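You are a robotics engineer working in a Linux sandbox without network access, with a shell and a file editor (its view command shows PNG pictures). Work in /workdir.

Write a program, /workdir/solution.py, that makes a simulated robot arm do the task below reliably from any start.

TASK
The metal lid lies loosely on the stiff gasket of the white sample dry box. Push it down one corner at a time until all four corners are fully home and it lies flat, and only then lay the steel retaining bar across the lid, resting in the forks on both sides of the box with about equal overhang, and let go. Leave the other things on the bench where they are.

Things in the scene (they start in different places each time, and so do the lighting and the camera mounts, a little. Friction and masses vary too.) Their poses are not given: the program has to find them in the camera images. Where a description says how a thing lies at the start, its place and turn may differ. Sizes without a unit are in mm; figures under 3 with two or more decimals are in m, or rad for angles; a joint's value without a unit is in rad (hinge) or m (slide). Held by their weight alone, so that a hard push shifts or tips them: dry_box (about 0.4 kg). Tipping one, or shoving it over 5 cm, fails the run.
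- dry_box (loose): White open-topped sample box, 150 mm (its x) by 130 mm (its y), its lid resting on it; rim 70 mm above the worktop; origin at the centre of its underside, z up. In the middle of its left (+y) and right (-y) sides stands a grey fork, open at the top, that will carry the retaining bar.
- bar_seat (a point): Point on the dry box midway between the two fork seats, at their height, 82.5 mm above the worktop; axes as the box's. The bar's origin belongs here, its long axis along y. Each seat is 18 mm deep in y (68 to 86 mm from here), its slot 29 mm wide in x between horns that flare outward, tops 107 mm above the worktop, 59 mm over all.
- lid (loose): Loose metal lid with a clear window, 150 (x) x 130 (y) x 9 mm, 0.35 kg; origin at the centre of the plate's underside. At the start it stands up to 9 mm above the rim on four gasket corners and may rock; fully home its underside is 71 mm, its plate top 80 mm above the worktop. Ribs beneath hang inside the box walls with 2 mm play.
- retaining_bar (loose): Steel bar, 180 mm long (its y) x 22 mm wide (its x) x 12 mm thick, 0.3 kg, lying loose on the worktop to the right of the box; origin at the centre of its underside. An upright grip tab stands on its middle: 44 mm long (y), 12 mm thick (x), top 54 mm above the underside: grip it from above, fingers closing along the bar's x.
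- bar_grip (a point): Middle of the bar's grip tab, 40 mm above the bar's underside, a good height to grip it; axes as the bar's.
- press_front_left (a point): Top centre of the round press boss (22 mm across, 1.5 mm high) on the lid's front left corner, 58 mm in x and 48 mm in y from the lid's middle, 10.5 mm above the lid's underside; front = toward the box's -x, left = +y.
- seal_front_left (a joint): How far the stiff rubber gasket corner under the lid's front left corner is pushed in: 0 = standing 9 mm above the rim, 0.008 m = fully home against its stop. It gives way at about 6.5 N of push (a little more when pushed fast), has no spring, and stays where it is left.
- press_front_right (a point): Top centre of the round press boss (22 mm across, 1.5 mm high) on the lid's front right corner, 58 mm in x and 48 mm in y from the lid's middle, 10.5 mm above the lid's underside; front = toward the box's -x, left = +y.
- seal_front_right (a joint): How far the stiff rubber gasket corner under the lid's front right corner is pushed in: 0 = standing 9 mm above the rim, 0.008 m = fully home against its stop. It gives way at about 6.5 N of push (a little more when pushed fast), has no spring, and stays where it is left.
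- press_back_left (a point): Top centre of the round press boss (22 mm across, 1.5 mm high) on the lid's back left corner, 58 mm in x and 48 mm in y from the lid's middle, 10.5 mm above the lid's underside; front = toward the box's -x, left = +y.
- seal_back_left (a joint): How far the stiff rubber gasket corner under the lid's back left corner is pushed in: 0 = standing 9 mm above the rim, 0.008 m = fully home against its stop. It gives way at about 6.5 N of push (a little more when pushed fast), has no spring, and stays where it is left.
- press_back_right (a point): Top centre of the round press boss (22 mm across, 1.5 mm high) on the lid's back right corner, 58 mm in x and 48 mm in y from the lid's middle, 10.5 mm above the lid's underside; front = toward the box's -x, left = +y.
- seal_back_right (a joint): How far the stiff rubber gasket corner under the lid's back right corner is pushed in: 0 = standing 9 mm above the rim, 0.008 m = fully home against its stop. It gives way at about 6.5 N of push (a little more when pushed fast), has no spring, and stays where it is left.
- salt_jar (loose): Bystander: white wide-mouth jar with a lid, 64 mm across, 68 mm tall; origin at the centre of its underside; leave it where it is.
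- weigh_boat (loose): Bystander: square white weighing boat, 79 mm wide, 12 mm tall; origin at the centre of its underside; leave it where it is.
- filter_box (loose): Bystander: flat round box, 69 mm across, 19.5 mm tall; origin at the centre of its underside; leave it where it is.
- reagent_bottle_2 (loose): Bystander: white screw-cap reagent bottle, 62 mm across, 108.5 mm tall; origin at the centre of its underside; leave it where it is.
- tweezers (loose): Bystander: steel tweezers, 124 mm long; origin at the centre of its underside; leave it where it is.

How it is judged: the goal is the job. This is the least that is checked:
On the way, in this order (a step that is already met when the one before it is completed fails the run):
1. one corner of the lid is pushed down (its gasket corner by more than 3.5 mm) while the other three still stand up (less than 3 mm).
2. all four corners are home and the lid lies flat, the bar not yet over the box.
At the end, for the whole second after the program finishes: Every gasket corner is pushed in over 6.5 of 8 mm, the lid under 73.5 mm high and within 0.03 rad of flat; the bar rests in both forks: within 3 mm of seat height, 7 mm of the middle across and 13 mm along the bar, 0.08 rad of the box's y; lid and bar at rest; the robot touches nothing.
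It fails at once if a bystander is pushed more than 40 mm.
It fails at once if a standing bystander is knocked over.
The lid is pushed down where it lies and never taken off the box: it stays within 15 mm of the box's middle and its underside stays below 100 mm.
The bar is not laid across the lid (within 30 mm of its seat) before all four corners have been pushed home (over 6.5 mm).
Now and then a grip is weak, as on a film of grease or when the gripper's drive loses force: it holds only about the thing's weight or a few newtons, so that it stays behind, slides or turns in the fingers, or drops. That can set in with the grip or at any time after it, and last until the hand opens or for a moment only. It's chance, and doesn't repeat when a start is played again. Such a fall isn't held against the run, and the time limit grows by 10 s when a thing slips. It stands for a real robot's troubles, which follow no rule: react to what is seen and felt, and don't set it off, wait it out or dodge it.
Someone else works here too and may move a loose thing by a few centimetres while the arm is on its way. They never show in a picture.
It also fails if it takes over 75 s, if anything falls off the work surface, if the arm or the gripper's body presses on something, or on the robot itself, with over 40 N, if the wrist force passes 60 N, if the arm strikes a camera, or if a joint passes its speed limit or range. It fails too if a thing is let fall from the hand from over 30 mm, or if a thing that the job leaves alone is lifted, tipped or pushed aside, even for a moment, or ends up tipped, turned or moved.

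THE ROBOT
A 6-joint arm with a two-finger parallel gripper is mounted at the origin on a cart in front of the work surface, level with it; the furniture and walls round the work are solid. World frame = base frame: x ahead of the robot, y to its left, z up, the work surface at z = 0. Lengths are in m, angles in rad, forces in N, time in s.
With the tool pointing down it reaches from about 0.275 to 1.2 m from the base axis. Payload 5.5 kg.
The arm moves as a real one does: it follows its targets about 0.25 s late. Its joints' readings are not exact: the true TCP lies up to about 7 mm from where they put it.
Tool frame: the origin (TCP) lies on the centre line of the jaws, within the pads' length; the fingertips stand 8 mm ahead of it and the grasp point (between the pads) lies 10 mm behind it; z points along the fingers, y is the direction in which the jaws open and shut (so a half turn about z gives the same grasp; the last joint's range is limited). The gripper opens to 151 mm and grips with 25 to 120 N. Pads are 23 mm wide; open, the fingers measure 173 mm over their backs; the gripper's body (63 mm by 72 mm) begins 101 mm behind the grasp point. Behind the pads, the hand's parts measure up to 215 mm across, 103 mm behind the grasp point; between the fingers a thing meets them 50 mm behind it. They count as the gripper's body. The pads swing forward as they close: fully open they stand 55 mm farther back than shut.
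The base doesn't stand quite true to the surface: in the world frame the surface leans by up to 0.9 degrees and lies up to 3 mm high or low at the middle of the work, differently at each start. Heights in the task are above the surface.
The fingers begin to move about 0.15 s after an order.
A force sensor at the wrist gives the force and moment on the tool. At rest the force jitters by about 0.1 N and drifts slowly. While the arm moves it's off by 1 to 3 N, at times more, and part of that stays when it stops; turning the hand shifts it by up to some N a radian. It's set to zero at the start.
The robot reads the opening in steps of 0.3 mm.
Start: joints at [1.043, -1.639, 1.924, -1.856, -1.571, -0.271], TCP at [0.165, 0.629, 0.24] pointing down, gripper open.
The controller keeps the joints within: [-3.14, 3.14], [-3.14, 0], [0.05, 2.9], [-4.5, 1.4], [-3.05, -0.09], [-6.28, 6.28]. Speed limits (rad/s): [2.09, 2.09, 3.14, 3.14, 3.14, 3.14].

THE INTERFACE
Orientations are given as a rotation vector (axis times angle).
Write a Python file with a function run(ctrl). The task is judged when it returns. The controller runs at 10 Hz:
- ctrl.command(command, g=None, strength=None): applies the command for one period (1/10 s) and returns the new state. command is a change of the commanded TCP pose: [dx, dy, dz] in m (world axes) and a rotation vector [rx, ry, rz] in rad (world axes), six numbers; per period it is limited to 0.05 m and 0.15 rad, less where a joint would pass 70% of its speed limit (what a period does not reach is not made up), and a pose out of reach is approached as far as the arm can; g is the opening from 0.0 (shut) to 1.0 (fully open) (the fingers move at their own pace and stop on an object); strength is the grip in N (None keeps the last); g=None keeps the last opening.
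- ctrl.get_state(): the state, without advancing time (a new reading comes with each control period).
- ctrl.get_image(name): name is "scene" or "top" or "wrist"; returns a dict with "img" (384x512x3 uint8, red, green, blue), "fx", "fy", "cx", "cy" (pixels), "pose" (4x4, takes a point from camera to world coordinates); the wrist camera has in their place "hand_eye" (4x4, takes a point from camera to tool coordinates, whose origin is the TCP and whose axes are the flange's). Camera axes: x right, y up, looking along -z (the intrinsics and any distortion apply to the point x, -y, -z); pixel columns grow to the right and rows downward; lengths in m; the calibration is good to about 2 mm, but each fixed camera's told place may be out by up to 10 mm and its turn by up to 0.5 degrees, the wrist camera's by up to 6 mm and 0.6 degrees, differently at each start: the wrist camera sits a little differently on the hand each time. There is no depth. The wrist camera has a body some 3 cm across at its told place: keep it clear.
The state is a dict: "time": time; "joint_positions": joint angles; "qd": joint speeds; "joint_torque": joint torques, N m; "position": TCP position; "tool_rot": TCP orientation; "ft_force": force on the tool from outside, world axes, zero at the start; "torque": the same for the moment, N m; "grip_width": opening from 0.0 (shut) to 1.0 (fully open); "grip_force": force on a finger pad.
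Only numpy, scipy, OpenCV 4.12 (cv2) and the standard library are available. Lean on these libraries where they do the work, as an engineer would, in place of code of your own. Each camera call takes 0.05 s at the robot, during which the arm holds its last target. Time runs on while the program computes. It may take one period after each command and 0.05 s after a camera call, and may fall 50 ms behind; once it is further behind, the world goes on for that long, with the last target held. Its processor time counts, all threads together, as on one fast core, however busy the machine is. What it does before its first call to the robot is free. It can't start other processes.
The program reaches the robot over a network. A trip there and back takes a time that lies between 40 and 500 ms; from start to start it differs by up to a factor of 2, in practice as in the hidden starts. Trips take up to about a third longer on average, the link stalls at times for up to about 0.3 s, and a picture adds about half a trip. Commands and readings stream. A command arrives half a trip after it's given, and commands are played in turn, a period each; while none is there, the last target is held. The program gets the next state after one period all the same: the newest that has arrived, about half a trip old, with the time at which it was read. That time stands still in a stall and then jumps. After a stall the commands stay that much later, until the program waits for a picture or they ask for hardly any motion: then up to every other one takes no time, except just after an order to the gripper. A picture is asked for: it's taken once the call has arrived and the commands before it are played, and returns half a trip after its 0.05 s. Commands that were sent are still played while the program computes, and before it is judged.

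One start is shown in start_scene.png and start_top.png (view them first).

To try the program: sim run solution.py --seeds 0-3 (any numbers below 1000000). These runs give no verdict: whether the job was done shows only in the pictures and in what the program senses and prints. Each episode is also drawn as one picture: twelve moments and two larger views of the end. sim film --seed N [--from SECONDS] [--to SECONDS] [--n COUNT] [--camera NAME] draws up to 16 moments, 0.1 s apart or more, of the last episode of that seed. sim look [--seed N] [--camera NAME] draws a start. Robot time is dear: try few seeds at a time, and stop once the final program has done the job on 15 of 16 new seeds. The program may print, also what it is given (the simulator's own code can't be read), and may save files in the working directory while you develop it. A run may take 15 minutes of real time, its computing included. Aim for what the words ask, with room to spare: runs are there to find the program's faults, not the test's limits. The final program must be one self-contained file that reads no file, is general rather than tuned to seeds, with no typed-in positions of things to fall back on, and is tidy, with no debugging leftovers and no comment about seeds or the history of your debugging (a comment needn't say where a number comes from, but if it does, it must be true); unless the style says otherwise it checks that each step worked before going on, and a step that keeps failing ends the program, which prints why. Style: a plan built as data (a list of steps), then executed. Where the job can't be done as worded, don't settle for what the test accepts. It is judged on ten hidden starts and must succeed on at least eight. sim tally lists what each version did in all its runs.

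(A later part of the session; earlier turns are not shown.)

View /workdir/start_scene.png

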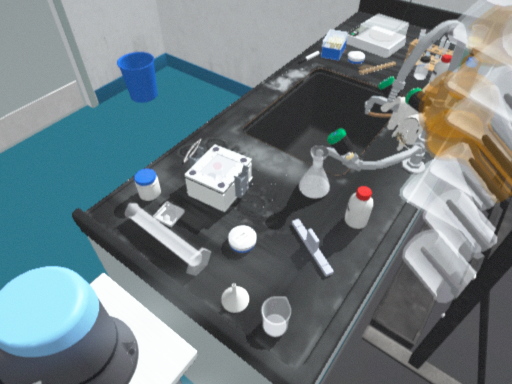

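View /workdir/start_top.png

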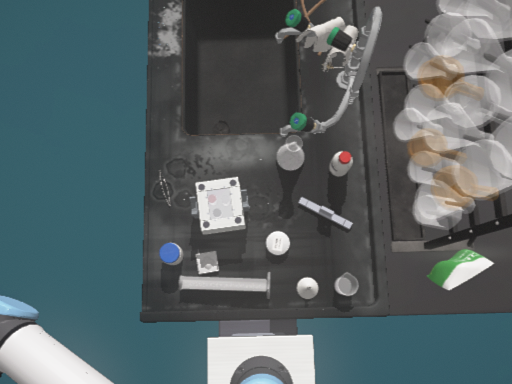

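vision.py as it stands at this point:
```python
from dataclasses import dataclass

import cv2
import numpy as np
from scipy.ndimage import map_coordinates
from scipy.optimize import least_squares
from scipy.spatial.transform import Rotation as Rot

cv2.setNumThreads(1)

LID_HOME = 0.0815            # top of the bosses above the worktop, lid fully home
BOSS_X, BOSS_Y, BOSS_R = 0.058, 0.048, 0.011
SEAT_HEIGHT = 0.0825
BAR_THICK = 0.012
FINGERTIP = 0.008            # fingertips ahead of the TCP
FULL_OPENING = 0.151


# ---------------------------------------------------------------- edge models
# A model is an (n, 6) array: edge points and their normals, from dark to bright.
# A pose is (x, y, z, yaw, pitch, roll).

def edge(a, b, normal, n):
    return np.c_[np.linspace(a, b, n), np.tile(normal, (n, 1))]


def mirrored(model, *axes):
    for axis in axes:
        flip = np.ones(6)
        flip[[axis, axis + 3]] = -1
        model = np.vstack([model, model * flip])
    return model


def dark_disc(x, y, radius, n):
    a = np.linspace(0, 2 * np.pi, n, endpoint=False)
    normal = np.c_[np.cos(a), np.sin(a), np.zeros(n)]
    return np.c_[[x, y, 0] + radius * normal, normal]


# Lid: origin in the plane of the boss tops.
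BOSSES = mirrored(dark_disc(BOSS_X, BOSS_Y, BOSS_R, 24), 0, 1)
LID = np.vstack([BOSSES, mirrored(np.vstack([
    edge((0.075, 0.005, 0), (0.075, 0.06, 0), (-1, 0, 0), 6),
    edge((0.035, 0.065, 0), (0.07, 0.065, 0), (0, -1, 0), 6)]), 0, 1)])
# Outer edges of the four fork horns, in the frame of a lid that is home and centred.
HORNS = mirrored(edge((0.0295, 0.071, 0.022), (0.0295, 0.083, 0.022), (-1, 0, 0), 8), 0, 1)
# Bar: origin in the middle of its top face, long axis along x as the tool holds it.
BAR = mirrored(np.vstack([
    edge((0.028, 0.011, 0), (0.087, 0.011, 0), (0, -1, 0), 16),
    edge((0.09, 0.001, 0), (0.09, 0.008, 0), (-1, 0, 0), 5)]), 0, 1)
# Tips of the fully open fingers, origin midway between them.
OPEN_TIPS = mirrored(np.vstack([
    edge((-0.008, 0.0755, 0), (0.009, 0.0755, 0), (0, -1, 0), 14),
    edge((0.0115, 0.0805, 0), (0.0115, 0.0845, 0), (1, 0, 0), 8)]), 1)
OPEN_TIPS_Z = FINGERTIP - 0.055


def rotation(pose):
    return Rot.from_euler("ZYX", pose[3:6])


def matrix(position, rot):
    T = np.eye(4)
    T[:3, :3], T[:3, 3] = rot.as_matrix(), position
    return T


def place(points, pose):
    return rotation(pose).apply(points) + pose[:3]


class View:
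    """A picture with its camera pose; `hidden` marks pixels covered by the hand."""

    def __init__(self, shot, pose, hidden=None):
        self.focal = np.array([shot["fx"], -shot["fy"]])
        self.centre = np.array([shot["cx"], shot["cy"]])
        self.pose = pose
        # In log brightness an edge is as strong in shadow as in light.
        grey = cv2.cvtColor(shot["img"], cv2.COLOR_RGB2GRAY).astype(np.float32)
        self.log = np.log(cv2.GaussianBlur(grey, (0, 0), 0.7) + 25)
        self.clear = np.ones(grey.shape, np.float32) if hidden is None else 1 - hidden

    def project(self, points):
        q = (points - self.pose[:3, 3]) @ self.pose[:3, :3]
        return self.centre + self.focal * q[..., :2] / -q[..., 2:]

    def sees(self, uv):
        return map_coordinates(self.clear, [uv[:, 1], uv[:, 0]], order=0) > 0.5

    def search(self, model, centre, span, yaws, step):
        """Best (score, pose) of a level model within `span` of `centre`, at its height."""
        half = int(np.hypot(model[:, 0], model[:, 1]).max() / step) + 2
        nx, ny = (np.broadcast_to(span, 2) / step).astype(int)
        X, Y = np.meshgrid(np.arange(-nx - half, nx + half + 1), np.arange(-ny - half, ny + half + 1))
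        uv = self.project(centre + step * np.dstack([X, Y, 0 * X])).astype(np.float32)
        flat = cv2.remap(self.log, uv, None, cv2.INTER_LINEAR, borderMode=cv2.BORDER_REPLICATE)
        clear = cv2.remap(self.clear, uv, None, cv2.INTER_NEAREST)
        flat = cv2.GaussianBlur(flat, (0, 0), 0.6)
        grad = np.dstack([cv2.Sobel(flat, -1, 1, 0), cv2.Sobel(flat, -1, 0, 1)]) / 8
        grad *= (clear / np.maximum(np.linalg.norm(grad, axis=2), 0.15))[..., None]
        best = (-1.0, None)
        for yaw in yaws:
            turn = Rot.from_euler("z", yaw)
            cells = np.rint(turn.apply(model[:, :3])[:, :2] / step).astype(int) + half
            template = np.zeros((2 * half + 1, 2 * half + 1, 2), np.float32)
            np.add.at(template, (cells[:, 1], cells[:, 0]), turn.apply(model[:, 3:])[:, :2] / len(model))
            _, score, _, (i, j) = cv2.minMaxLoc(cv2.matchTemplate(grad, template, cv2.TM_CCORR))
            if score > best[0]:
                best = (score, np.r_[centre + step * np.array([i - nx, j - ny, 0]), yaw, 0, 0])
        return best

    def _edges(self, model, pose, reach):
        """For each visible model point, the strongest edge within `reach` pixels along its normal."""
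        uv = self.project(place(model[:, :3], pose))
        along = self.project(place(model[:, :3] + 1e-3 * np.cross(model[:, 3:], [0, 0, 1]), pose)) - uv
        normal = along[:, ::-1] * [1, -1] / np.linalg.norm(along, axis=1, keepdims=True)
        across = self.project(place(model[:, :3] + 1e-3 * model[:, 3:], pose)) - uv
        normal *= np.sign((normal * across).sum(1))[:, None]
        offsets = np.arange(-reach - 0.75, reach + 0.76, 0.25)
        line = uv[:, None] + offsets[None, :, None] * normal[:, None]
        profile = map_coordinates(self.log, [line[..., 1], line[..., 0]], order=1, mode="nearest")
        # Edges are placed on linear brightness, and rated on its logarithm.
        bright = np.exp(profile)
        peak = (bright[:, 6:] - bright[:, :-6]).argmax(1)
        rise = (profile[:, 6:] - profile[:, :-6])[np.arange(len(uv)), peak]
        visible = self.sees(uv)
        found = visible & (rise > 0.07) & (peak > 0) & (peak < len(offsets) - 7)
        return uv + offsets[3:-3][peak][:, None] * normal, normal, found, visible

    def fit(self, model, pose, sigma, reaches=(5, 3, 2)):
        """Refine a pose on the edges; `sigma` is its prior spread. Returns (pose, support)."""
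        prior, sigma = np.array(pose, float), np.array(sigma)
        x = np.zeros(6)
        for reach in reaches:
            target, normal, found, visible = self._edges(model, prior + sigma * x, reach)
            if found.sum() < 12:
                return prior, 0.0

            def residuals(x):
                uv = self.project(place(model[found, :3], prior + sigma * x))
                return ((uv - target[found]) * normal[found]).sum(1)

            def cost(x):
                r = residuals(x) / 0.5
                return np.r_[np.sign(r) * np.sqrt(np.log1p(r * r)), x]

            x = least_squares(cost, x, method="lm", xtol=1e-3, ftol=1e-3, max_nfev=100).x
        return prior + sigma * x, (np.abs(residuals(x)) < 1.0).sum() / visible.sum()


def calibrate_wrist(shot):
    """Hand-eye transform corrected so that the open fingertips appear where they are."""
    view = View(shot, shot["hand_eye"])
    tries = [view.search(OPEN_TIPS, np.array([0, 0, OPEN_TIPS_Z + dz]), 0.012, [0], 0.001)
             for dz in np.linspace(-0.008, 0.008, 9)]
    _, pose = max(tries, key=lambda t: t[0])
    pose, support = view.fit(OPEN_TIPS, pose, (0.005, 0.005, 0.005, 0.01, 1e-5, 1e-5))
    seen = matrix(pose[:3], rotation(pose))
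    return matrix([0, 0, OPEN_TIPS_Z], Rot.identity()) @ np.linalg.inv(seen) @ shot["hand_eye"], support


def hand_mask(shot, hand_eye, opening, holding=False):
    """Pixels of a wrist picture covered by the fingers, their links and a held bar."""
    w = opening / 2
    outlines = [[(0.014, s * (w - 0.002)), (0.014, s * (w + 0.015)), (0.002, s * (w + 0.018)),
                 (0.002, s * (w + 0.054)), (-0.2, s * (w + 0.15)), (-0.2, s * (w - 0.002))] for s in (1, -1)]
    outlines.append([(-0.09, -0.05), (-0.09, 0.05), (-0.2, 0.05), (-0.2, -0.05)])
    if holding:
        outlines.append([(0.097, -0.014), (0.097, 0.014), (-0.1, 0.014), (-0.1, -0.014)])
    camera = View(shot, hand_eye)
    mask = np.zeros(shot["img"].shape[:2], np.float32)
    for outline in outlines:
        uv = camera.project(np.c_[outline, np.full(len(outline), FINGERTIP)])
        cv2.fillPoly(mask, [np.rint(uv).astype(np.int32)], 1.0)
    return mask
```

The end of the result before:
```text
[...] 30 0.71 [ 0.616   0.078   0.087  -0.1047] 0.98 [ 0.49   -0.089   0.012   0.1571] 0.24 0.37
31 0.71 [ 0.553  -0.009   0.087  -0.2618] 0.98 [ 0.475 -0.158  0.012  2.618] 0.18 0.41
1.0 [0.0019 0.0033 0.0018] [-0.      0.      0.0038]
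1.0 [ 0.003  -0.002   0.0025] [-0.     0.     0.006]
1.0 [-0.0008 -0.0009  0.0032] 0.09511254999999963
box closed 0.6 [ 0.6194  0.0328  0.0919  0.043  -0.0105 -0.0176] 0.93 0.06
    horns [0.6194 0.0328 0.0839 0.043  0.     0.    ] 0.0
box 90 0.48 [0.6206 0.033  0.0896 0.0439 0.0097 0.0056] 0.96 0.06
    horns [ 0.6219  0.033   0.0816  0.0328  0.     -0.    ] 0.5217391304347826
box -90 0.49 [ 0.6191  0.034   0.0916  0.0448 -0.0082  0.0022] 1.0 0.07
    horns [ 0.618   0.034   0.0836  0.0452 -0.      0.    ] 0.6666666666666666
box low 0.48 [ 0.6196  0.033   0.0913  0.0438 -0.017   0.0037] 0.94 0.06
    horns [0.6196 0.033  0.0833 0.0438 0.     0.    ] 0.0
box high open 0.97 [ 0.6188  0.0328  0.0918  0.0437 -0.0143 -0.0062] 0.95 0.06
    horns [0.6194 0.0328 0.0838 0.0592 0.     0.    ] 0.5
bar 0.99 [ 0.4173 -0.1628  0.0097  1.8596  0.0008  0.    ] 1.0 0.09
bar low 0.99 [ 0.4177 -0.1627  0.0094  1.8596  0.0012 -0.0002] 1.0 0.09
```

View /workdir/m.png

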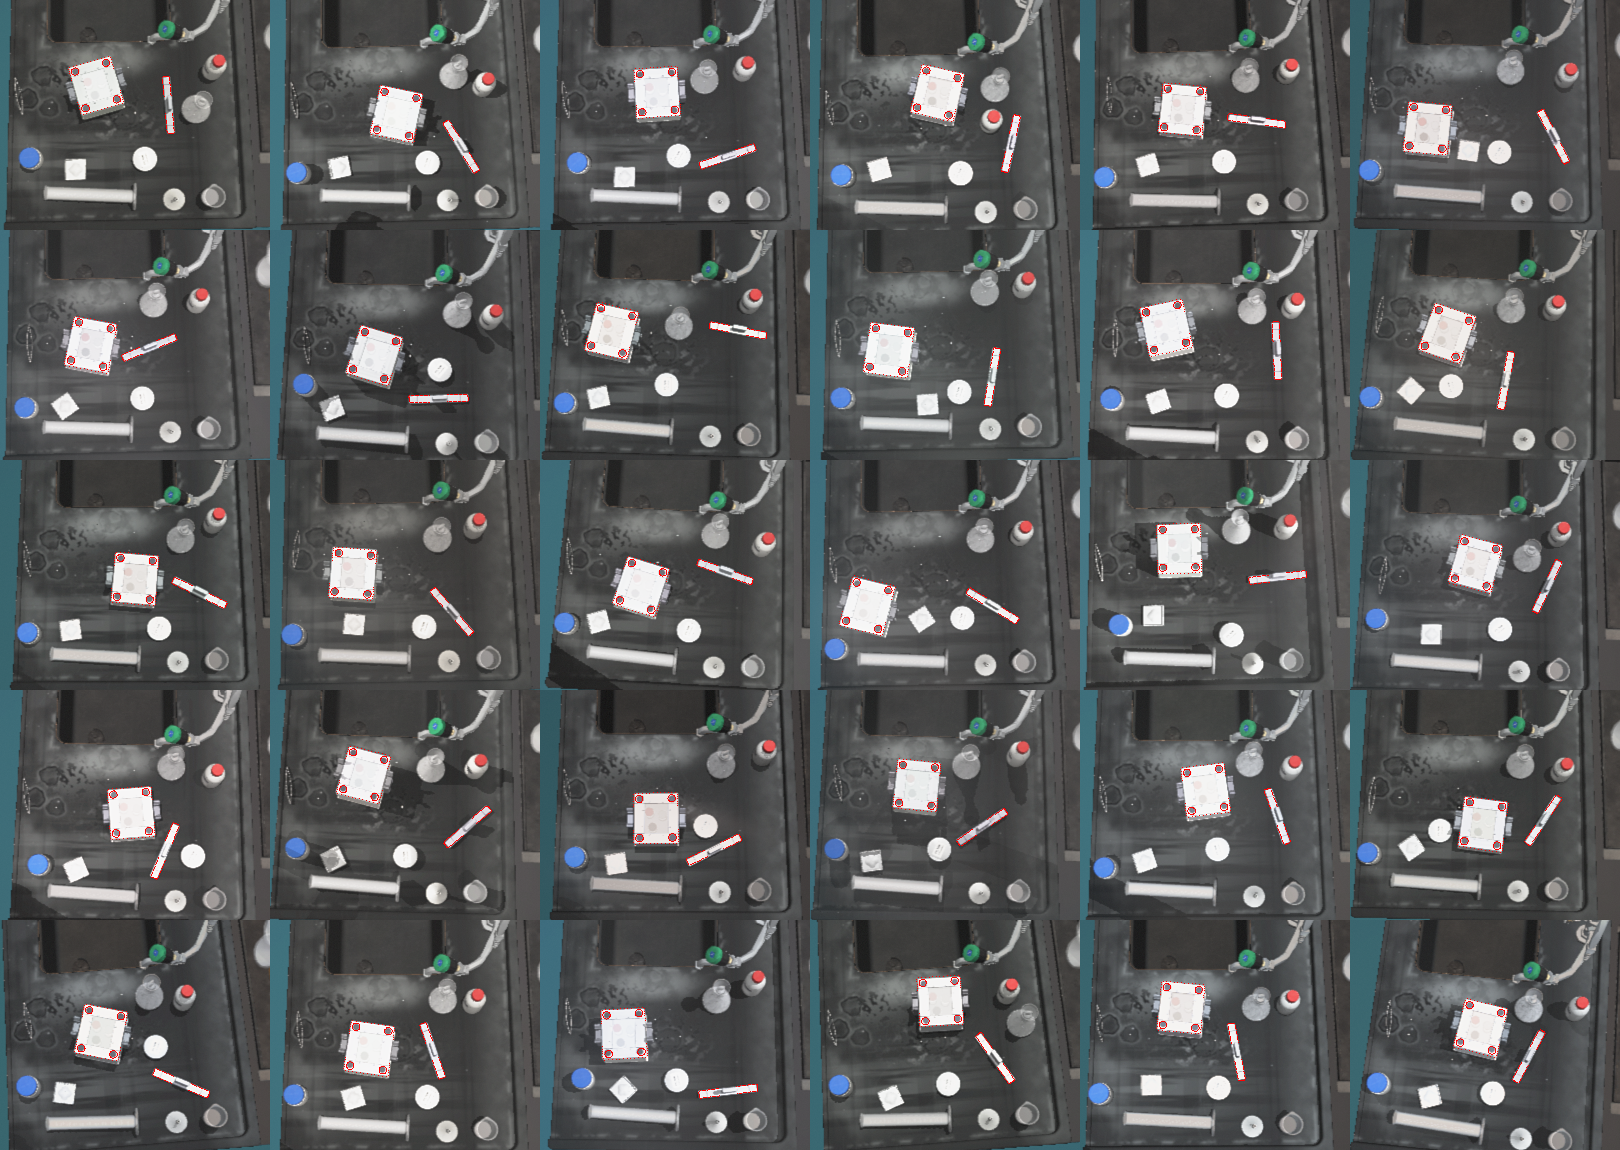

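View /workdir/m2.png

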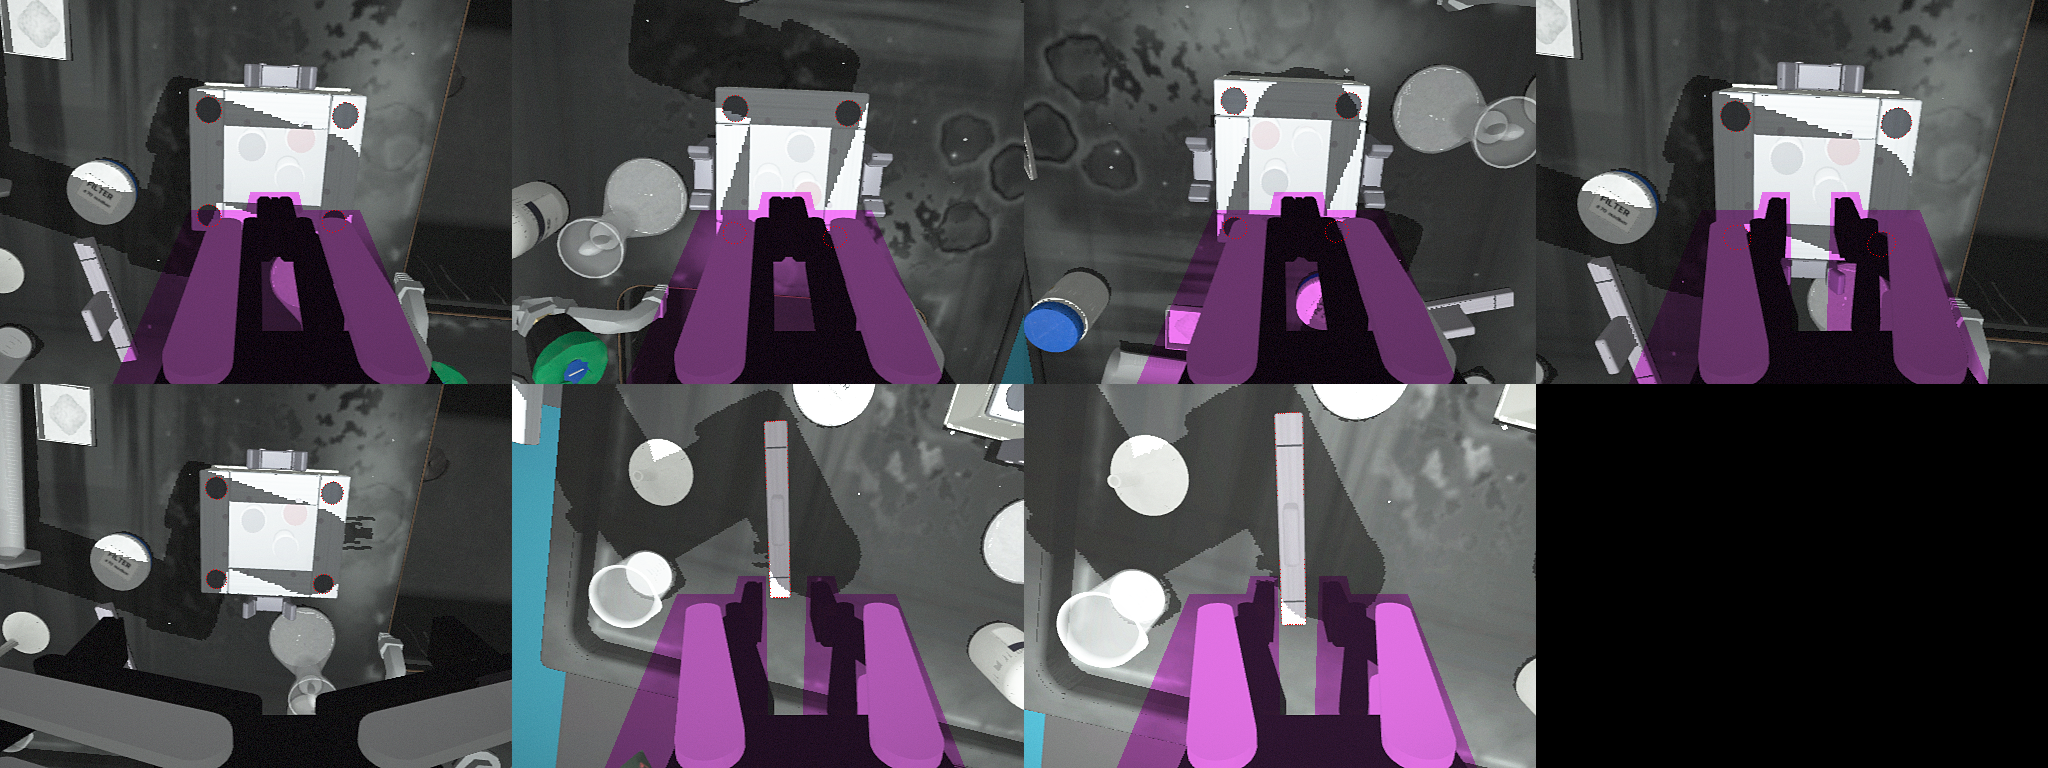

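```bash
cd /workdir; cat > t2.py <<'E'
from vision import *
import pickle
I,log=pickle.load(open('d/p1.pkl','rb'))
H,s=calibrate_wrist(I[1]); out=[]
for c in I[2:]:
    if 'hand_eye' not in c or 'box' not in c['tag']: continue
    s=c['state'];T=matrix(s['position'],Rot.from_rotvec(s['tool_rot'])); v=View(c,T@H)
    p=np.array([.6194,.0328,.0835,.0437,0,0])
    for sg in(1,-1):
        u0=(v.project(place(np.array([[0,sg*.077,.01]]),p))[0]-48).astype(int).clip(0)
        im=cv2.resize(c['img'][u0[1]:u0[1]+96,u0[0]:u0[0]+96,::-1],None,fx=4,fy=4,interpolation=cv2.INTER_NEAREST)
        for u in v.project(place(HORNS[:,:3],p)): cv2.circle(im,tuple(((u-u0+.5)*4).astype(int)),1,(0,0,255))
        out.append(im)
cv2.imwrite('m.png',np.vstack([np.hstack(out[::2]),np.hstack(out[1::2])]))
E
python3 t2.py
cat vision.py > probe2.py; sed -n '/^class Arm/,$p' base.py >> probe2.py; cat >> probe2.py <<'E'
import pickle
def down(yaw): return Rot.from_euler('z',yaw)*Rot.from_euler('x',np.pi)
def run(ctrl):
    np.set_printoptions(precision=4,suppress=True,linewidth=200)
    a=Arm(ctrl); top=a.snap('top','top'); H,_=calibrate_wrist(a.snap('start'))
    _,L=View(top,top['pose']).search(LID,np.array([.55,0,.087]),(.25,.3),np.radians(np.arange(-45,46,3)),.003)
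    def look(L,tag):
        a.wait(6); c=a.snap(tag); s=c['state'];T=matrix(s['position'],Rot.from_rotvec(s['tool_rot']))
        v=View(c,T@H,hand_mask(c,H,0)); sc,p=v.search(BOSSES,L[:3],.05,L[3]+np.radians(np.arange(-15,16,2.5)),.002)
        p,sup=v.fit(BOSSES,p,(.01,.01,.006,.05,.02,.02)); print(tag,sc,p,sup); return p
    R=down(L[3]+np.pi/2)
    a.move(place([0,-.04,.125],L),R,g=0.); L=look(L,'over'); L[4:]=0; R=down(L[3]+np.pi/2)
    for sx,sy in[(-1,1),(1,1),(1,-1),(-1,-1)]:
        b=place([sx*.057,sy*.047,0],L)+[0,0,.008]
        a.move(b+[0,0,.03],R); look(L,'hover'); a.move(b+[0,0,.005]); a.wait(4); f0=a.s['ft_force']; n0=len(a.log)
        while (a.s['ft_force']-f0)[2]<14 and a.p[2]>b[2]-.02: a.step(a.p-[0,0,.0006])
        a.wait(8); a.snap('pressed')
        if sy>0:
          for p,s in a.log[n0:]: print(round(s['time'],2),'%.2f %.2f'%((p[2]-b[2])*1e3,(s['position'][2]-b[2])*1e3),(s['ft_force']-f0).round(1),(s['position']-p)[:2]*1e3,round(s['grip_width'],3))
        else: print((a.p[2]-b[2])*1e3,(a.s['position'][2]-b[2])*1e3,a.s['ft_force']-f0)
        a.move(b+[0,0,.035])
    a.move(place([0,-.04,.125],L),R); L=look(L,'over')
    pickle.dump((a.imgs,a.log),open('/workdir/d/p2.pkl','wb'))
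E
sim run probe2.py --seeds 4
```

View /workdir/m.png

```text
seed 4: ran (29.44 s, 0.12 s of it while the program computed)
  peaks (forces smoothed over 0.04 s; joint_speed as a share of its limit): {'wrist_N': 40.4, 'joint_speed': 0.34}
  printed:
    over 0.8740876913070679 [ 0.6472 -0.0158  0.0947 -0.2554 -0.0008 -0.0094] 1.0
    hover 0.5321879386901855 [ 0.6473 -0.015   0.0953 -0.2549  0.0057 -0.0085] 0.9629629629629629
    6.99 4.40 6.06 [ 0.3 -0.4 -0. ] [-0.0244  0.0066] -0.0
    7.08 3.80 5.52 [-0.3 -0.4 -0.1] [-0.0115  0.0002] 0.0
    7.19 3.20 5.00 [-0.2 -0.5  0.1] [ 0.0228 -0.0016] -0.0
    7.28 2.60 4.51 [ 0.1 -0.3  0.2] [0.0023 0.0177] 0.0
    7.38 2.00 3.95 [-0.1 -0.3  0.1] [0.0166 0.0161] -0.0
    7.48 1.40 3.38 [-0.4 -0.4  0.2] [0.019  0.0234] -0.0
    7.58 0.80 2.79 [-0.5 -0.2 -0.2] [0.0151 0.0122] -0.0
    7.68 0.20 2.20 [-0.2 -0.3 -0.3] [0.0248 0.0088] 0.0
    7.78 -0.40 1.58 [-0.2 -0.2 -0.2] [0.0124 0.0027] 0.0
    7.88 -1.00 1.12 [-2.1  0.5  5.3] [ 0.1053 -0.0242] 0.0
    7.99 -1.60 0.64 [-3.4  1.5  9. ] [0.1646 0.0033] 0.0
    8.09 -2.20 0.27 [-3.5  1.6  9.7] [0.3946 0.0079] 0.0
    8.18 -2.80 -0.21 [-3.4  2.  10.4] [0.4476 0.0294] 0.0
    8.29 -3.40 -0.79 [-3.3  2.8 11.1] [0.5015 0.063 ] 0.0
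    8.38 -4.00 -1.33 [-3.4  3.  11.2] [0.5368 0.1008] 0.0
    8.48 -4.60 -1.88 [-3.5  3.3 11.6] [0.591  0.0943] 0.0
    8.58 -5.20 -2.48 [-3.1  2.9 11.3] [0.5875 0.1201] -0.0
    8.69 -5.80 -3.11 [-2.9  3.6 11.8] [0.6205 0.1344] -0.0
    8.78 -6.40 -3.65 [-2.6  3.2 12. ] [0.638  0.1375] -0.0
    8.88 -7.00 -4.21 [-2.8  3.2 12.1] [0.6804 0.1108] -0.0
    8.98 -7.60 -4.55 [-4.9  3.1 19.7] [0.8814 0.0782] 0.0
    9.09 -7.60 -4.84 [-6.4  2.5 24.7] [ 1.1788 -0.065 ] 0.0
    9.19 -7.60 -5.16 [-7.4  2.1 27.4] [ 1.355 -0.143] 0.0
    9.28 -7.60 -5.37 [-7.4  1.6 27.9] [ 1.4619 -0.2241] 0.0
    9.39 -7.60 -5.56 [-7.7  1.  28.3] [ 1.4897 -0.2854] 0.0
    9.49 -7.60 -5.65 [-7.5  0.9 28. ] [ 1.4961 -0.3271] 0.0
    9.59 -7.60 -5.70 [-7.5  0.6 27.7] [ 1.5007 -0.3566] 0.0
    9.68 -7.60 -5.72 [-7.3  0.6 27.9] [ 1.5112 -0.3528] 0.0
    9.78 -7.60 -5.72 [-7.4  0.6 28. ] [ 1.5225 -0.3343] 0.0
    hover 0.5572110414505005 [ 0.6487 -0.0156  0.0922 -0.2623 -0.0342 -0.0325] 1.0
    12.34 4.40 6.11 [-0.  -0.6  0.9] [-0.0377 -0.0152] -0.0
    12.45 3.80 5.46 [-0.2 -0.6  0.6] [-0.0017  0.0072] 0.0
    12.54 3.20 5.03 [-0.1 -0.8  0.6] [ 0.0158 -0.0034] 0.0
    12.65 2.60 4.47 [ 0.  -0.3  0.8] [0.006  0.0148] 0.0
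    12.75 2.00 3.90 [-0.6 -0.6  0.9] [0.0271 0.0091] 0.0
    12.85 1.40 3.32 [-0.3 -0.8  0.8] [-0.0007 -0.0028] -0.0
    12.94 0.80 2.78 [-0.6 -1.   0.6] [0.0082 0.0001] -0.0
    13.05 0.20 2.15 [-0.5 -0.7  1. ] [ 0.0054 -0.0136] 0.0
    13.14 -0.40 1.59 [-0.4 -0.6  0.7] [0.0042 0.0127] -0.0
    13.24 -1.00 1.01 [-0.5 -0.4  0.8] [ 0.028  -0.0025] 0.0
    13.35 -1.60 0.34 [-0.7 -0.4  1.2] [-0.0001  0.0018] -0.0
    13.43 -2.20 -0.18 [-0.2 -0.1  0.8] [-0.0073  0.0143] -0.0
    13.54 -2.80 -0.66 [-1.2 -0.4  4.9] [ 0.1374 -0.0265] -0.0
    13.64 -3.40 -0.98 [-2.6  0.3  7.8] [ 0.3111 -0.0468] -0.0
    13.75 -4.00 -1.55 [-2.3  0.2  8. ] [ 0.3594 -0.0252] -0.0
    13.84 -4.60 -2.07 [-1.7  0.5  8.3] [0.3928 0.0088] -0.0
    13.94 -5.20 -2.60 [-1.7  0.8  8.4] [0.455  0.0266] -0.0
    14.05 -5.80 -3.21 [-1.5  1.4  9. ] [0.5007 0.038 ] -0.0
    14.14 -6.40 -3.69 [-1.1  1.7  9.4] [0.5729 0.065 ] -0.0
    14.25 -7.00 -4.30 [-1.   1.7  9.5] [0.6187 0.0713] -0.0
    14.35 -7.60 -4.85 [-1.2  2.  10.1] [0.6902 0.0707] -0.0
    14.45 -8.20 -5.27 [-3.1  2.2 16. ] [0.8105 0.0648] -0.0
    14.54 -8.20 -5.49 [-5.   1.8 20.4] [ 0.9901 -0.036 ] 0.0
    14.64 -8.20 -5.79 [-6.   1.1 23.3] [ 1.1371 -0.1605] 0.0
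    14.74 -8.20 -6.05 [-6.6  0.1 24.2] [ 1.2059 -0.2612] 0.0
    14.84 -8.20 -6.20 [-6.5 -0.4 24.6] [ 1.2443 -0.323 ] 0.0
    14.95 -8.20 -6.31 [-6.8 -0.8 24.4] [ 1.2224 -0.3809] 0.0
    15.05 -8.20 -6.37 [-6.7 -1.3 24.2] [ 1.2112 -0.3936] 0.0
    15.14 -8.20 -6.41 [-6.7 -1.2 24.1] [ 1.2007 -0.4256] 0.0
    15.24 -8.20 -6.42 [-6.8 -1.4 24.1] [ 1.1862 -0.4371] 0.0
    hover 0.7408775687217712 [ 0.6492 -0.0161  0.0895 -0.2666 -0.0035 -0.036 ] 1.0
    -8.800000000000072 -6.350377629082097 [-8.8367  3.1051 33.8046]
    hover 0.7358858585357666 [ 0.6497 -0.017   0.0891 -0.2552  0.023  -0.0183] 1.0
    -8.800000000000072 -6.254788863369443 [-9.3667  2.0994 38.7894]
    over 0.9367802143096924 [ 0.6512 -0.0171  0.0878 -0.2491  0.0021 -0.0052] 0.9791666666666666
seed 4 drawn, picture: /workdir/pics/film_4_4.png
1 run
```

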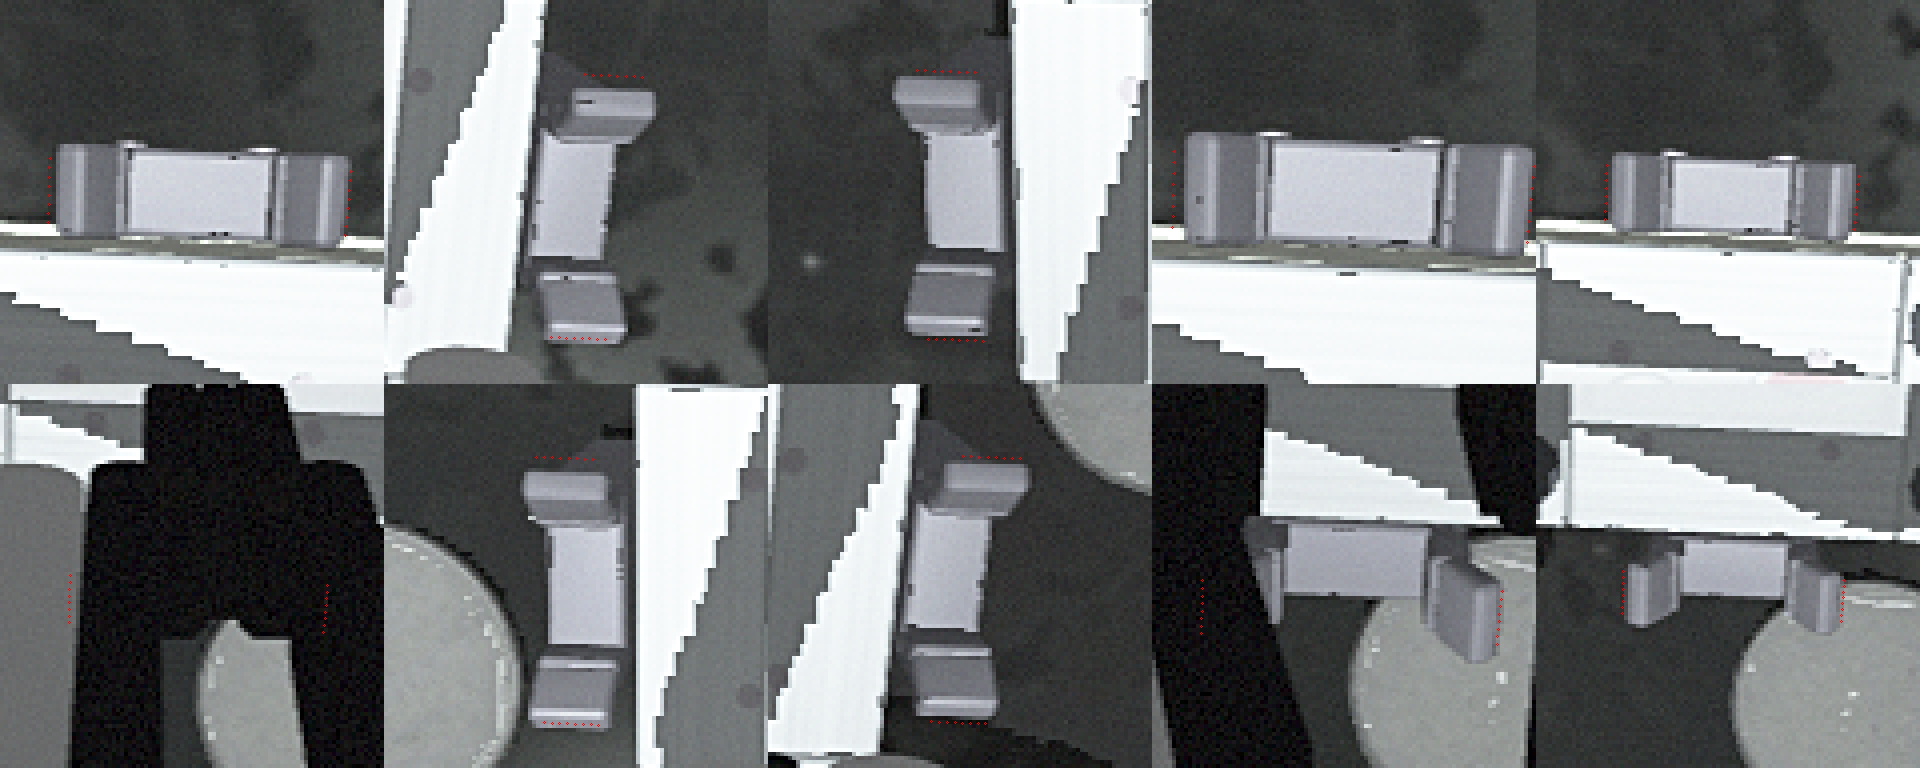

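```bash
cd /workdir; sed -i 's/edge((0.0295, 0.071, 0.022), (0.0295, 0.083, 0.022)/edge((0.0286, 0.071, 0.021), (0.0286, 0.083, 0.021)/' vision.py
cat > motion.py <<'E'


# ---------------------------------------------------------------- the arm

class StepFailed(Exception):
    """A step did not work; `resume` names the step to go on from, if not the usual one."""

    def __init__(self, why, resume=None):
        super().__init__(why)
        self.resume = resume


def pointing_down(yaw):
    return Rot.from_euler("ZX", [yaw, np.pi])


class Arm:
    """Keeps the commanded pose (hand pointing down) and streams moves to the controller."""

    def __init__(self, ctrl):
        self.ctrl = ctrl
        self.state = ctrl.get_state()
        self.target = np.array(self.state["position"])
        self.rot = Rot.from_rotvec(self.state["tool_rot"])
        ahead = self.rot.apply([1, 0, 0])
        self.yaw = np.arctan2(ahead[1], ahead[0])
        self.force_zero = np.zeros(3)
        self.holding = False
        self.hand_eye = None

    @property
    def position(self):
        return np.array(self.state["position"])

    @property
    def force(self):
        return self.state["ft_force"] - self.force_zero

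    @property
    def opening(self):
        return self.state["grip_width"] * FULL_OPENING

    def tare(self):
        self.force_zero = np.array(self.state["ft_force"])

    def tick(self, target=None, yaw=None, opening=None):
        target = self.target if target is None else np.array(target)
        self.yaw = self.yaw if yaw is None else yaw
        rot = pointing_down(self.yaw)
        change = np.r_[target - self.target, (rot * self.rot.inv()).as_rotvec()]
        g = None if opening is None else opening / FULL_OPENING
        self.state = self.ctrl.command(change, g, GRIP_FORCE)
        self.target, self.rot = target, rot
        if self.holding and self.opening < BAR_THICK / 2:
            self.holding = False
            raise StepFailed("the bar slipped out of the fingers", resume="find the bar again")

    def wait(self, periods):
        for _ in range(periods):
            self.tick()

    def move(self, goal, yaw=None, speed=0.3, opening=None, max_force=None):
        """Straight, smooth move at mean `speed`; False if it stopped on `max_force`."""
        start, start_yaw = self.target, self.yaw
        way, turn = goal - start, 0 if yaw is None else yaw - start_yaw
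        length = np.linalg.norm(way)
        seconds = max(length / speed, np.sqrt(6 * length / MAX_ACCELERATION), abs(turn) / TURN_SPEED)
        n = max(1, int(np.ceil(seconds / PERIOD)))
        for t in np.arange(1, n + 1) / n:
            s = t * t * (3 - 2 * t)
            self.tick(start + s * way, start_yaw + s * turn, opening)
            if max_force and np.linalg.norm(self.force) > max_force:
                self.tick(self.position)
                return False
        return True

    def move_to_height(self, z, **how):
        return self.move(np.r_[self.target[:2], z], **how)

    def push_down(self, force, lowest):
        """Creep down until `force` is held at a standstill; False if `lowest` is reached first.

        The target never leads the measured position by more than the arm needs to deflect
        for a little over that force, so no delay on the link can make the push harder.
        """
        lead = 1.35 * force / ARM_STIFFNESS
        deadline, history = self.state["time"] + 7, []
        while self.state["time"] < deadline:
            now, z = self.state["time"], self.position[2]
            history.append((now, z))
            earlier = [height for time, height in history if time < now - 0.15]
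            if self.force[2] > force and earlier and earlier[-1] - z < 0.00015:
                return True
            if z < lowest:
                return False
            self.tick(np.r_[self.target[:2], min(self.target[2], z - lead)])
        return False

    def set_fingers(self, opening):
        """Order an opening and wait until the fingers have reached it or stopped on something."""
        deadline = self.state["time"] + 2.5
        while self.state["time"] < deadline:
            before = self.state
            self.tick(opening=opening)
            still = self.state["time"] > before["time"] and self.state["grip_width"] == before["grip_width"]
            blocked = still and opening < self.opening and self.state["grip_force"] > 1
            if abs(self.opening - opening) < 0.002 or blocked:
                return

    def look(self):
        """Wrist picture taken at rest, as a View in the world frame."""
        self.wait(4)
        for _ in range(4):
            shot = self.ctrl.get_image("wrist")
            self.state = self.ctrl.get_state()
            if np.linalg.norm(self.position - self.target) < 0.0012:
                break
            self.wait(2)
        self.tare()
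        tool = matrix(self.position, Rot.from_rotvec(self.state["tool_rot"]))
        return View(shot, tool @ self.hand_eye, hand_mask(shot, self.hand_eye, self.opening, self.holding))
E
cat > consts.py <<'E'
PERIOD = 0.1
MAX_ACCELERATION = 1.5
TURN_SPEED = 0.95
ARM_STIFFNESS = 15000.0
GRIP_FORCE = 30.0
E
cat > rec.py <<'E'


import pickle as _pk
_run = run
class _Rec:
    def __init__(s,c): s.c=c; s.log=[]; s.imgs=[]
    def get_state(s): return s.c.get_state()
    def command(s,cmd,g=None,strength=None):
        st=s.c.command(cmd,g,strength); s.log.append((np.array(cmd),g,st)); return st
    def get_image(s,n):
        c=s.c.get_image(n); d=dict(c); d['state']=s.c.get_state(); d['name']=n; s.imgs.append(d); return c
def run(ctrl):
    np.set_printoptions(precision=4,suppress=True,linewidth=200)
    r=_Rec(ctrl)
    try: _run(r)
    finally:
        k='%03d'%(int(r.imgs[0]['img'].astype(int).sum())%1000); print('rec',k)
        _pk.dump((r.imgs,r.log),open('/workdir/d/r%s.pkl'%k,'wb'))
E
cat > probe3_body.py <<'E'
def run(ctrl):
    a=Arm(ctrl); top=ctrl.get_image('top'); w=ctrl.get_image('wrist'); a.hand_eye,_=calibrate_wrist(w); print('he',a.hand_eye[:3,3]-w['hand_eye'][:3,3])
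    tv=View(top,top['pose'])
    _,L=tv.search(LID,np.array([.55,0,.087]),(.2,.3),np.radians(np.arange(-45,46,4)),.003)
    _,B=tv.search(BAR,np.array([.53,-.1,.012]),(.22,.25),np.radians(np.arange(45,225,4)),.003)
    def lid(L,tag,wide=False):
        v=a.look(); p=L
        if wide: sc,p=v.search(BOSSES,L[:3],.05,L[3]+np.radians(np.arange(-15,16,2.5)),.002)
        p,sup=v.fit(BOSSES,p,(.01,.01,.006,.05,.03,.03)); print(round(a.state['time'],1),tag,p,round(sup,2))
        if wide: print('  horns',*v.fit(HORNS,np.r_[p[:2],p[2]-(.007 if tag=='over' else 0),p[3:]],(.002,1e-5,1e-5,.02,1e-5,1e-5),(4,2)))
        return p
    a.move(place([0,-.035,.13],L),L[3]+np.pi/2,opening=0.); L=lid(L,'over',True); L[4:]=0
    z0=L[2]+.008; stops={}
    for k in range(8):
        c=[(-1,1),(1,1),(1,-1),(-1,-1)][k%4]
        b=place([c[0]*.058,c[1]*.048,0],L); b[2]=z0
        a.move(b+[0,0,.018],L[3]+np.pi/2)
        if k<4: p=lid(L,'hover'); L[[0,1,3]]=p[[0,1,3]]
        a.move_to_height(z0+.004 if k<4 else stops[c]+.003,speed=.06,max_force=20)
        a.move_to_height(z0-.005 if k<4 else stops[c]-.0005,speed=.012,max_force=20)
        ok=a.push_down(17,z0-.014); stops[c]=a.position[2]
        print(round(a.state['time'],1),c,ok,'%.2f'%((a.position[2]-z0)*1e3),a.force.round(1),'%.2f'%((a.position[2]-z0+a.force[2]/60000)*1e3))
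        a.move_to_height(z0+.018)
    a.move(place([0,-.035,.12],L)); L=lid(L,'flat',True); print('drop',L[2]+.008-z0)
    def bar(B):
        v=a.look(); sc,p=v.search(BAR,B[:3],.05,B[3]+np.radians(np.arange(-20,21,2)),.002); p,sup=v.fit(BAR,p,(.01,.01,.006,.05,.005,.005)); print(round(a.state['time'],1),'bar',sc,p,sup); return p
    a.move(place([-.015,0,.19],B),B[3],opening=.026); B=bar(B); B[4:]=0
    a.move(B[:3]+[0,0,.07],B[3]); B=bar(B)
    a.move(B[:3]+[0,0,.06],B[3]); a.move(B[:3]+[0,0,.018],speed=.06); a.wait(3); print(a.force); a.set_fingers(0); print(round(a.state['time'],1),a.opening,a.state['grip_force'],a.force)
    a.holding=True; a.look(); a.move_to_height(B[2]+.195); a.wait(4); print('w',a.force); a.look()
    a.move(place([0,-.035,.125],L),L[3]+np.pi/2); L=lid(L,'carry',True)
    a.move(L[:3]+[0,0,.031+.04],L[3]+np.pi/2); lid(L,'low')
    a.move_to_height(L[2]+.031+.004,speed=.04); ok=a.push_down(10,L[2]+.025); print(round(a.state['time'],1),ok,(a.position[2]-L[2]-.031)*1e3,a.force)
    for i in range(12):
        a.tick(a.target-[0,0,.0003]); a.wait(1); print('  fuse %.2f'%((a.position[2]-L[2]-.031)*1e3),a.force.round(1))
        if a.force[2]>38: break
    a.holding=False; a.tick(a.position); a.set_fingers(.04); a.move_to_height(L[2]+.08); a.look(); a.move(place([0,-.02,.125],L)); a.look()
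E
cat vision.py consts.py motion.py probe3_body.py rec.py > probe3.py; sim run probe3.py --seeds 1-2
```

```text
seed 1: ran (54.25 s, 0.25 s of it while the program computed)
  peaks (forces smoothed over 0.04 s; joint_speed as a share of its limit): {'wrist_N': 39.27, 'joint_speed': 0.53}
  printed:
    he [0.0019 0.0033 0.0018]
    3.6 over [ 0.6333  0.077   0.0916  0.2679 -0.0006 -0.0065] 1.0
      horns [ 0.6339  0.077   0.0846  0.2647 -0.0006 -0.0065] 1.0
    5.0 hover [ 0.6326  0.0784  0.0922  0.2673  0.0142 -0.0018] 0.98
    7.3 (-1, 1) True -4.83 [-7.2  1.7 20.9] -4.48
    9.0 hover [ 0.6352  0.0789  0.0922  0.2661 -0.0257 -0.0079] 1.0
    12.0 (1, 1) True -6.00 [-4.2  1.8 17.7] -5.70
    13.7 hover [ 0.6348  0.077   0.0878  0.2591 -0.0011 -0.054 ] 0.99
    16.8 (1, -1) True -6.58 [-5.5 -1.5 17.4] -6.30
    18.5 hover [ 0.6341  0.0769  0.0869  0.2596  0.0411 -0.0195] 1.0
    20.8 (-1, -1) True -6.29 [-6.  -0.9 18.4] -5.98
    23.6 (-1, 1) True -6.08 [-5.9  1.5 17.8] -5.78
    26.5 (1, 1) True -7.02 [-5.5 -0.2 17.9] -6.72
    29.4 (1, -1) True -7.19 [-5.7  1.7 17.7] -6.90
    32.2 (-1, -1) True -6.37 [-6.8  0.7 20.9] -6.02
    34.0 flat [ 0.6374  0.0773  0.0848  0.2682  0.0107 -0.0036] 1.0
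      horns [ 0.6372  0.0773  0.0848  0.2621  0.0107 -0.0036] 1.0
    drop -0.006797595588800581
    36.0 bar 0.85386061668396 [ 0.5856 -0.1464  0.0122  3.1898  0.0023 -0.0005] 1.0
    37.2 bar 0.9934828281402588 [ 0.5854 -0.1458  0.0127  3.1868  0.0038  0.0002] 1.0
    [0.2096 0.2955 0.2278]
    38.9 0.01089543103448276 31.00841224193573 [-1.3152  1.4793  6.688 ]
    w [  1.7466  -0.7609 -10.1298]
    43.5 carry [ 0.6374  0.0775  0.0841  0.2659  0.0016 -0.0015] 1.0
      horns [ 0.6376  0.0775  0.0841  0.2605  0.0016 -0.0015] 1.0
    44.6 low [ 0.6372  0.0775  0.083   0.2748 -0.0123  0.006 ] 1.0
    48.6 True -1.8395946929873759 [-2.0989  0.6749 12.1282]
      fuse -1.92 [-3.   0.9 15.5]
      fuse -1.94 [-4.   0.8 19.2]
      fuse -1.98 [-4.8  0.7 22.8]
      fuse -2.03 [-4.5  1.1 23.8]
      fuse -2.08 [-6.4  1.1 29.8]
      fuse -2.14 [-8.1  1.1 34.4]
      fuse -2.18 [-8.3  1.2 37. ]
      fuse -2.23 [-8.9  1.1 40.4]
    rec 928
seed 2: ran (54.43 s, 0.23 s of it while the program computed)
  peaks (forces smoothed over 0.04 s; joint_speed as a share of its limit): {'wrist_N': 41.28, 'joint_speed': 0.5}; upsets: ['retaining_bar was moved 19 mm at 15.7 s']
  printed:
    he [ 0.0039 -0.003   0.0003]
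    3.7 over [ 0.5547 -0.0025  0.0913 -0.2445 -0.0116  0.0104] 1.0
      horns [ 0.5547 -0.0025  0.0843 -0.2437 -0.0116  0.0104] 1.0
    5.0 hover [ 0.554  -0.0006  0.0916 -0.2446 -0.0075  0.0098] 1.0
    6.8 (-1, 1) True -4.20 [-5.5  4.3 19.7] -3.87
    8.4 hover [ 0.5555 -0.0022  0.0906 -0.2439 -0.0238  0.0016] 1.0
    10.3 (1, 1) True -4.32 [-5.3  3.7 18. ] -4.02
    12.1 hover [ 0.5549 -0.0027  0.088  -0.2518 -0.0105 -0.0573] 1.0
    14.6 (1, -1) True -5.65 [-6.  -2.3 17.9] -5.36
    16.2 hover [ 0.5545 -0.0019  0.0884 -0.2496  0.0254 -0.0172] 0.99
    18.8 (-1, -1) True -6.83 [-7.7  1.8 19.4] -6.50
    21.9 (-1, 1) True -5.76 [-7.7  2.6 19.9] -5.43
    24.8 (1, 1) True -5.29 [-7.   1.1 17.6] -4.99
    27.6 (1, -1) True -6.40 [-7.2  2.6 18.3] -6.10
    30.2 (-1, -1) True -6.86 [-8.1  2.1 19.6] -6.53
    32.3 flat [ 0.558  -0.0027  0.0845 -0.2437 -0.0165  0.0114] 1.0
      horns [ 0.5578 -0.0027  0.0845 -0.2462 -0.0165  0.0114] 1.0
    drop -0.0067906234574231505
    35.4 bar 0.817204475402832 [ 0.4745 -0.2089  0.0097  3.6398  0.0009 -0.0002] 1.0
    36.8 bar 0.942172646522522 [ 0.4748 -0.2098  0.0104  3.6355  0.0053  0.0006] 1.0
    [-0.0048  0.066   0.9567]
    38.5 0.01089543103448276 31.8374240398407 [-3.4742  1.5837 11.9621]
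    w [  3.5592  -1.9683 -16.8871]
    44.1 carry [ 0.5581 -0.0028  0.0843 -0.2449 -0.0127  0.0137] 1.0
      horns [ 0.5579 -0.0028  0.0843 -0.2431 -0.0127  0.0137] 1.0
    45.3 low [ 0.5582 -0.0023  0.0826 -0.2442 -0.0081  0.0339] 1.0
    49.0 True -0.796633890938564 [-2.4732 -0.1918 12.5799]
      fuse -0.86 [-3.4  0.4 16.1]
      fuse -0.88 [-4.3  0.9 20.1]
      fuse -0.94 [-6.3  1.4 25.8]
      fuse -0.98 [-7.7  2.1 29.5]
      fuse -1.02 [-6.1  1.4 30.9]
      fuse -1.10 [-9.5  2.6 37. ]
      fuse -1.12 [-10.8   3.1  41.4]
    rec 242
seed 1 drawn, picture: /workdir/pics/film_6_1.png
seed 2 drawn, picture: /workdir/pics/film_6_2.png
2 run
```

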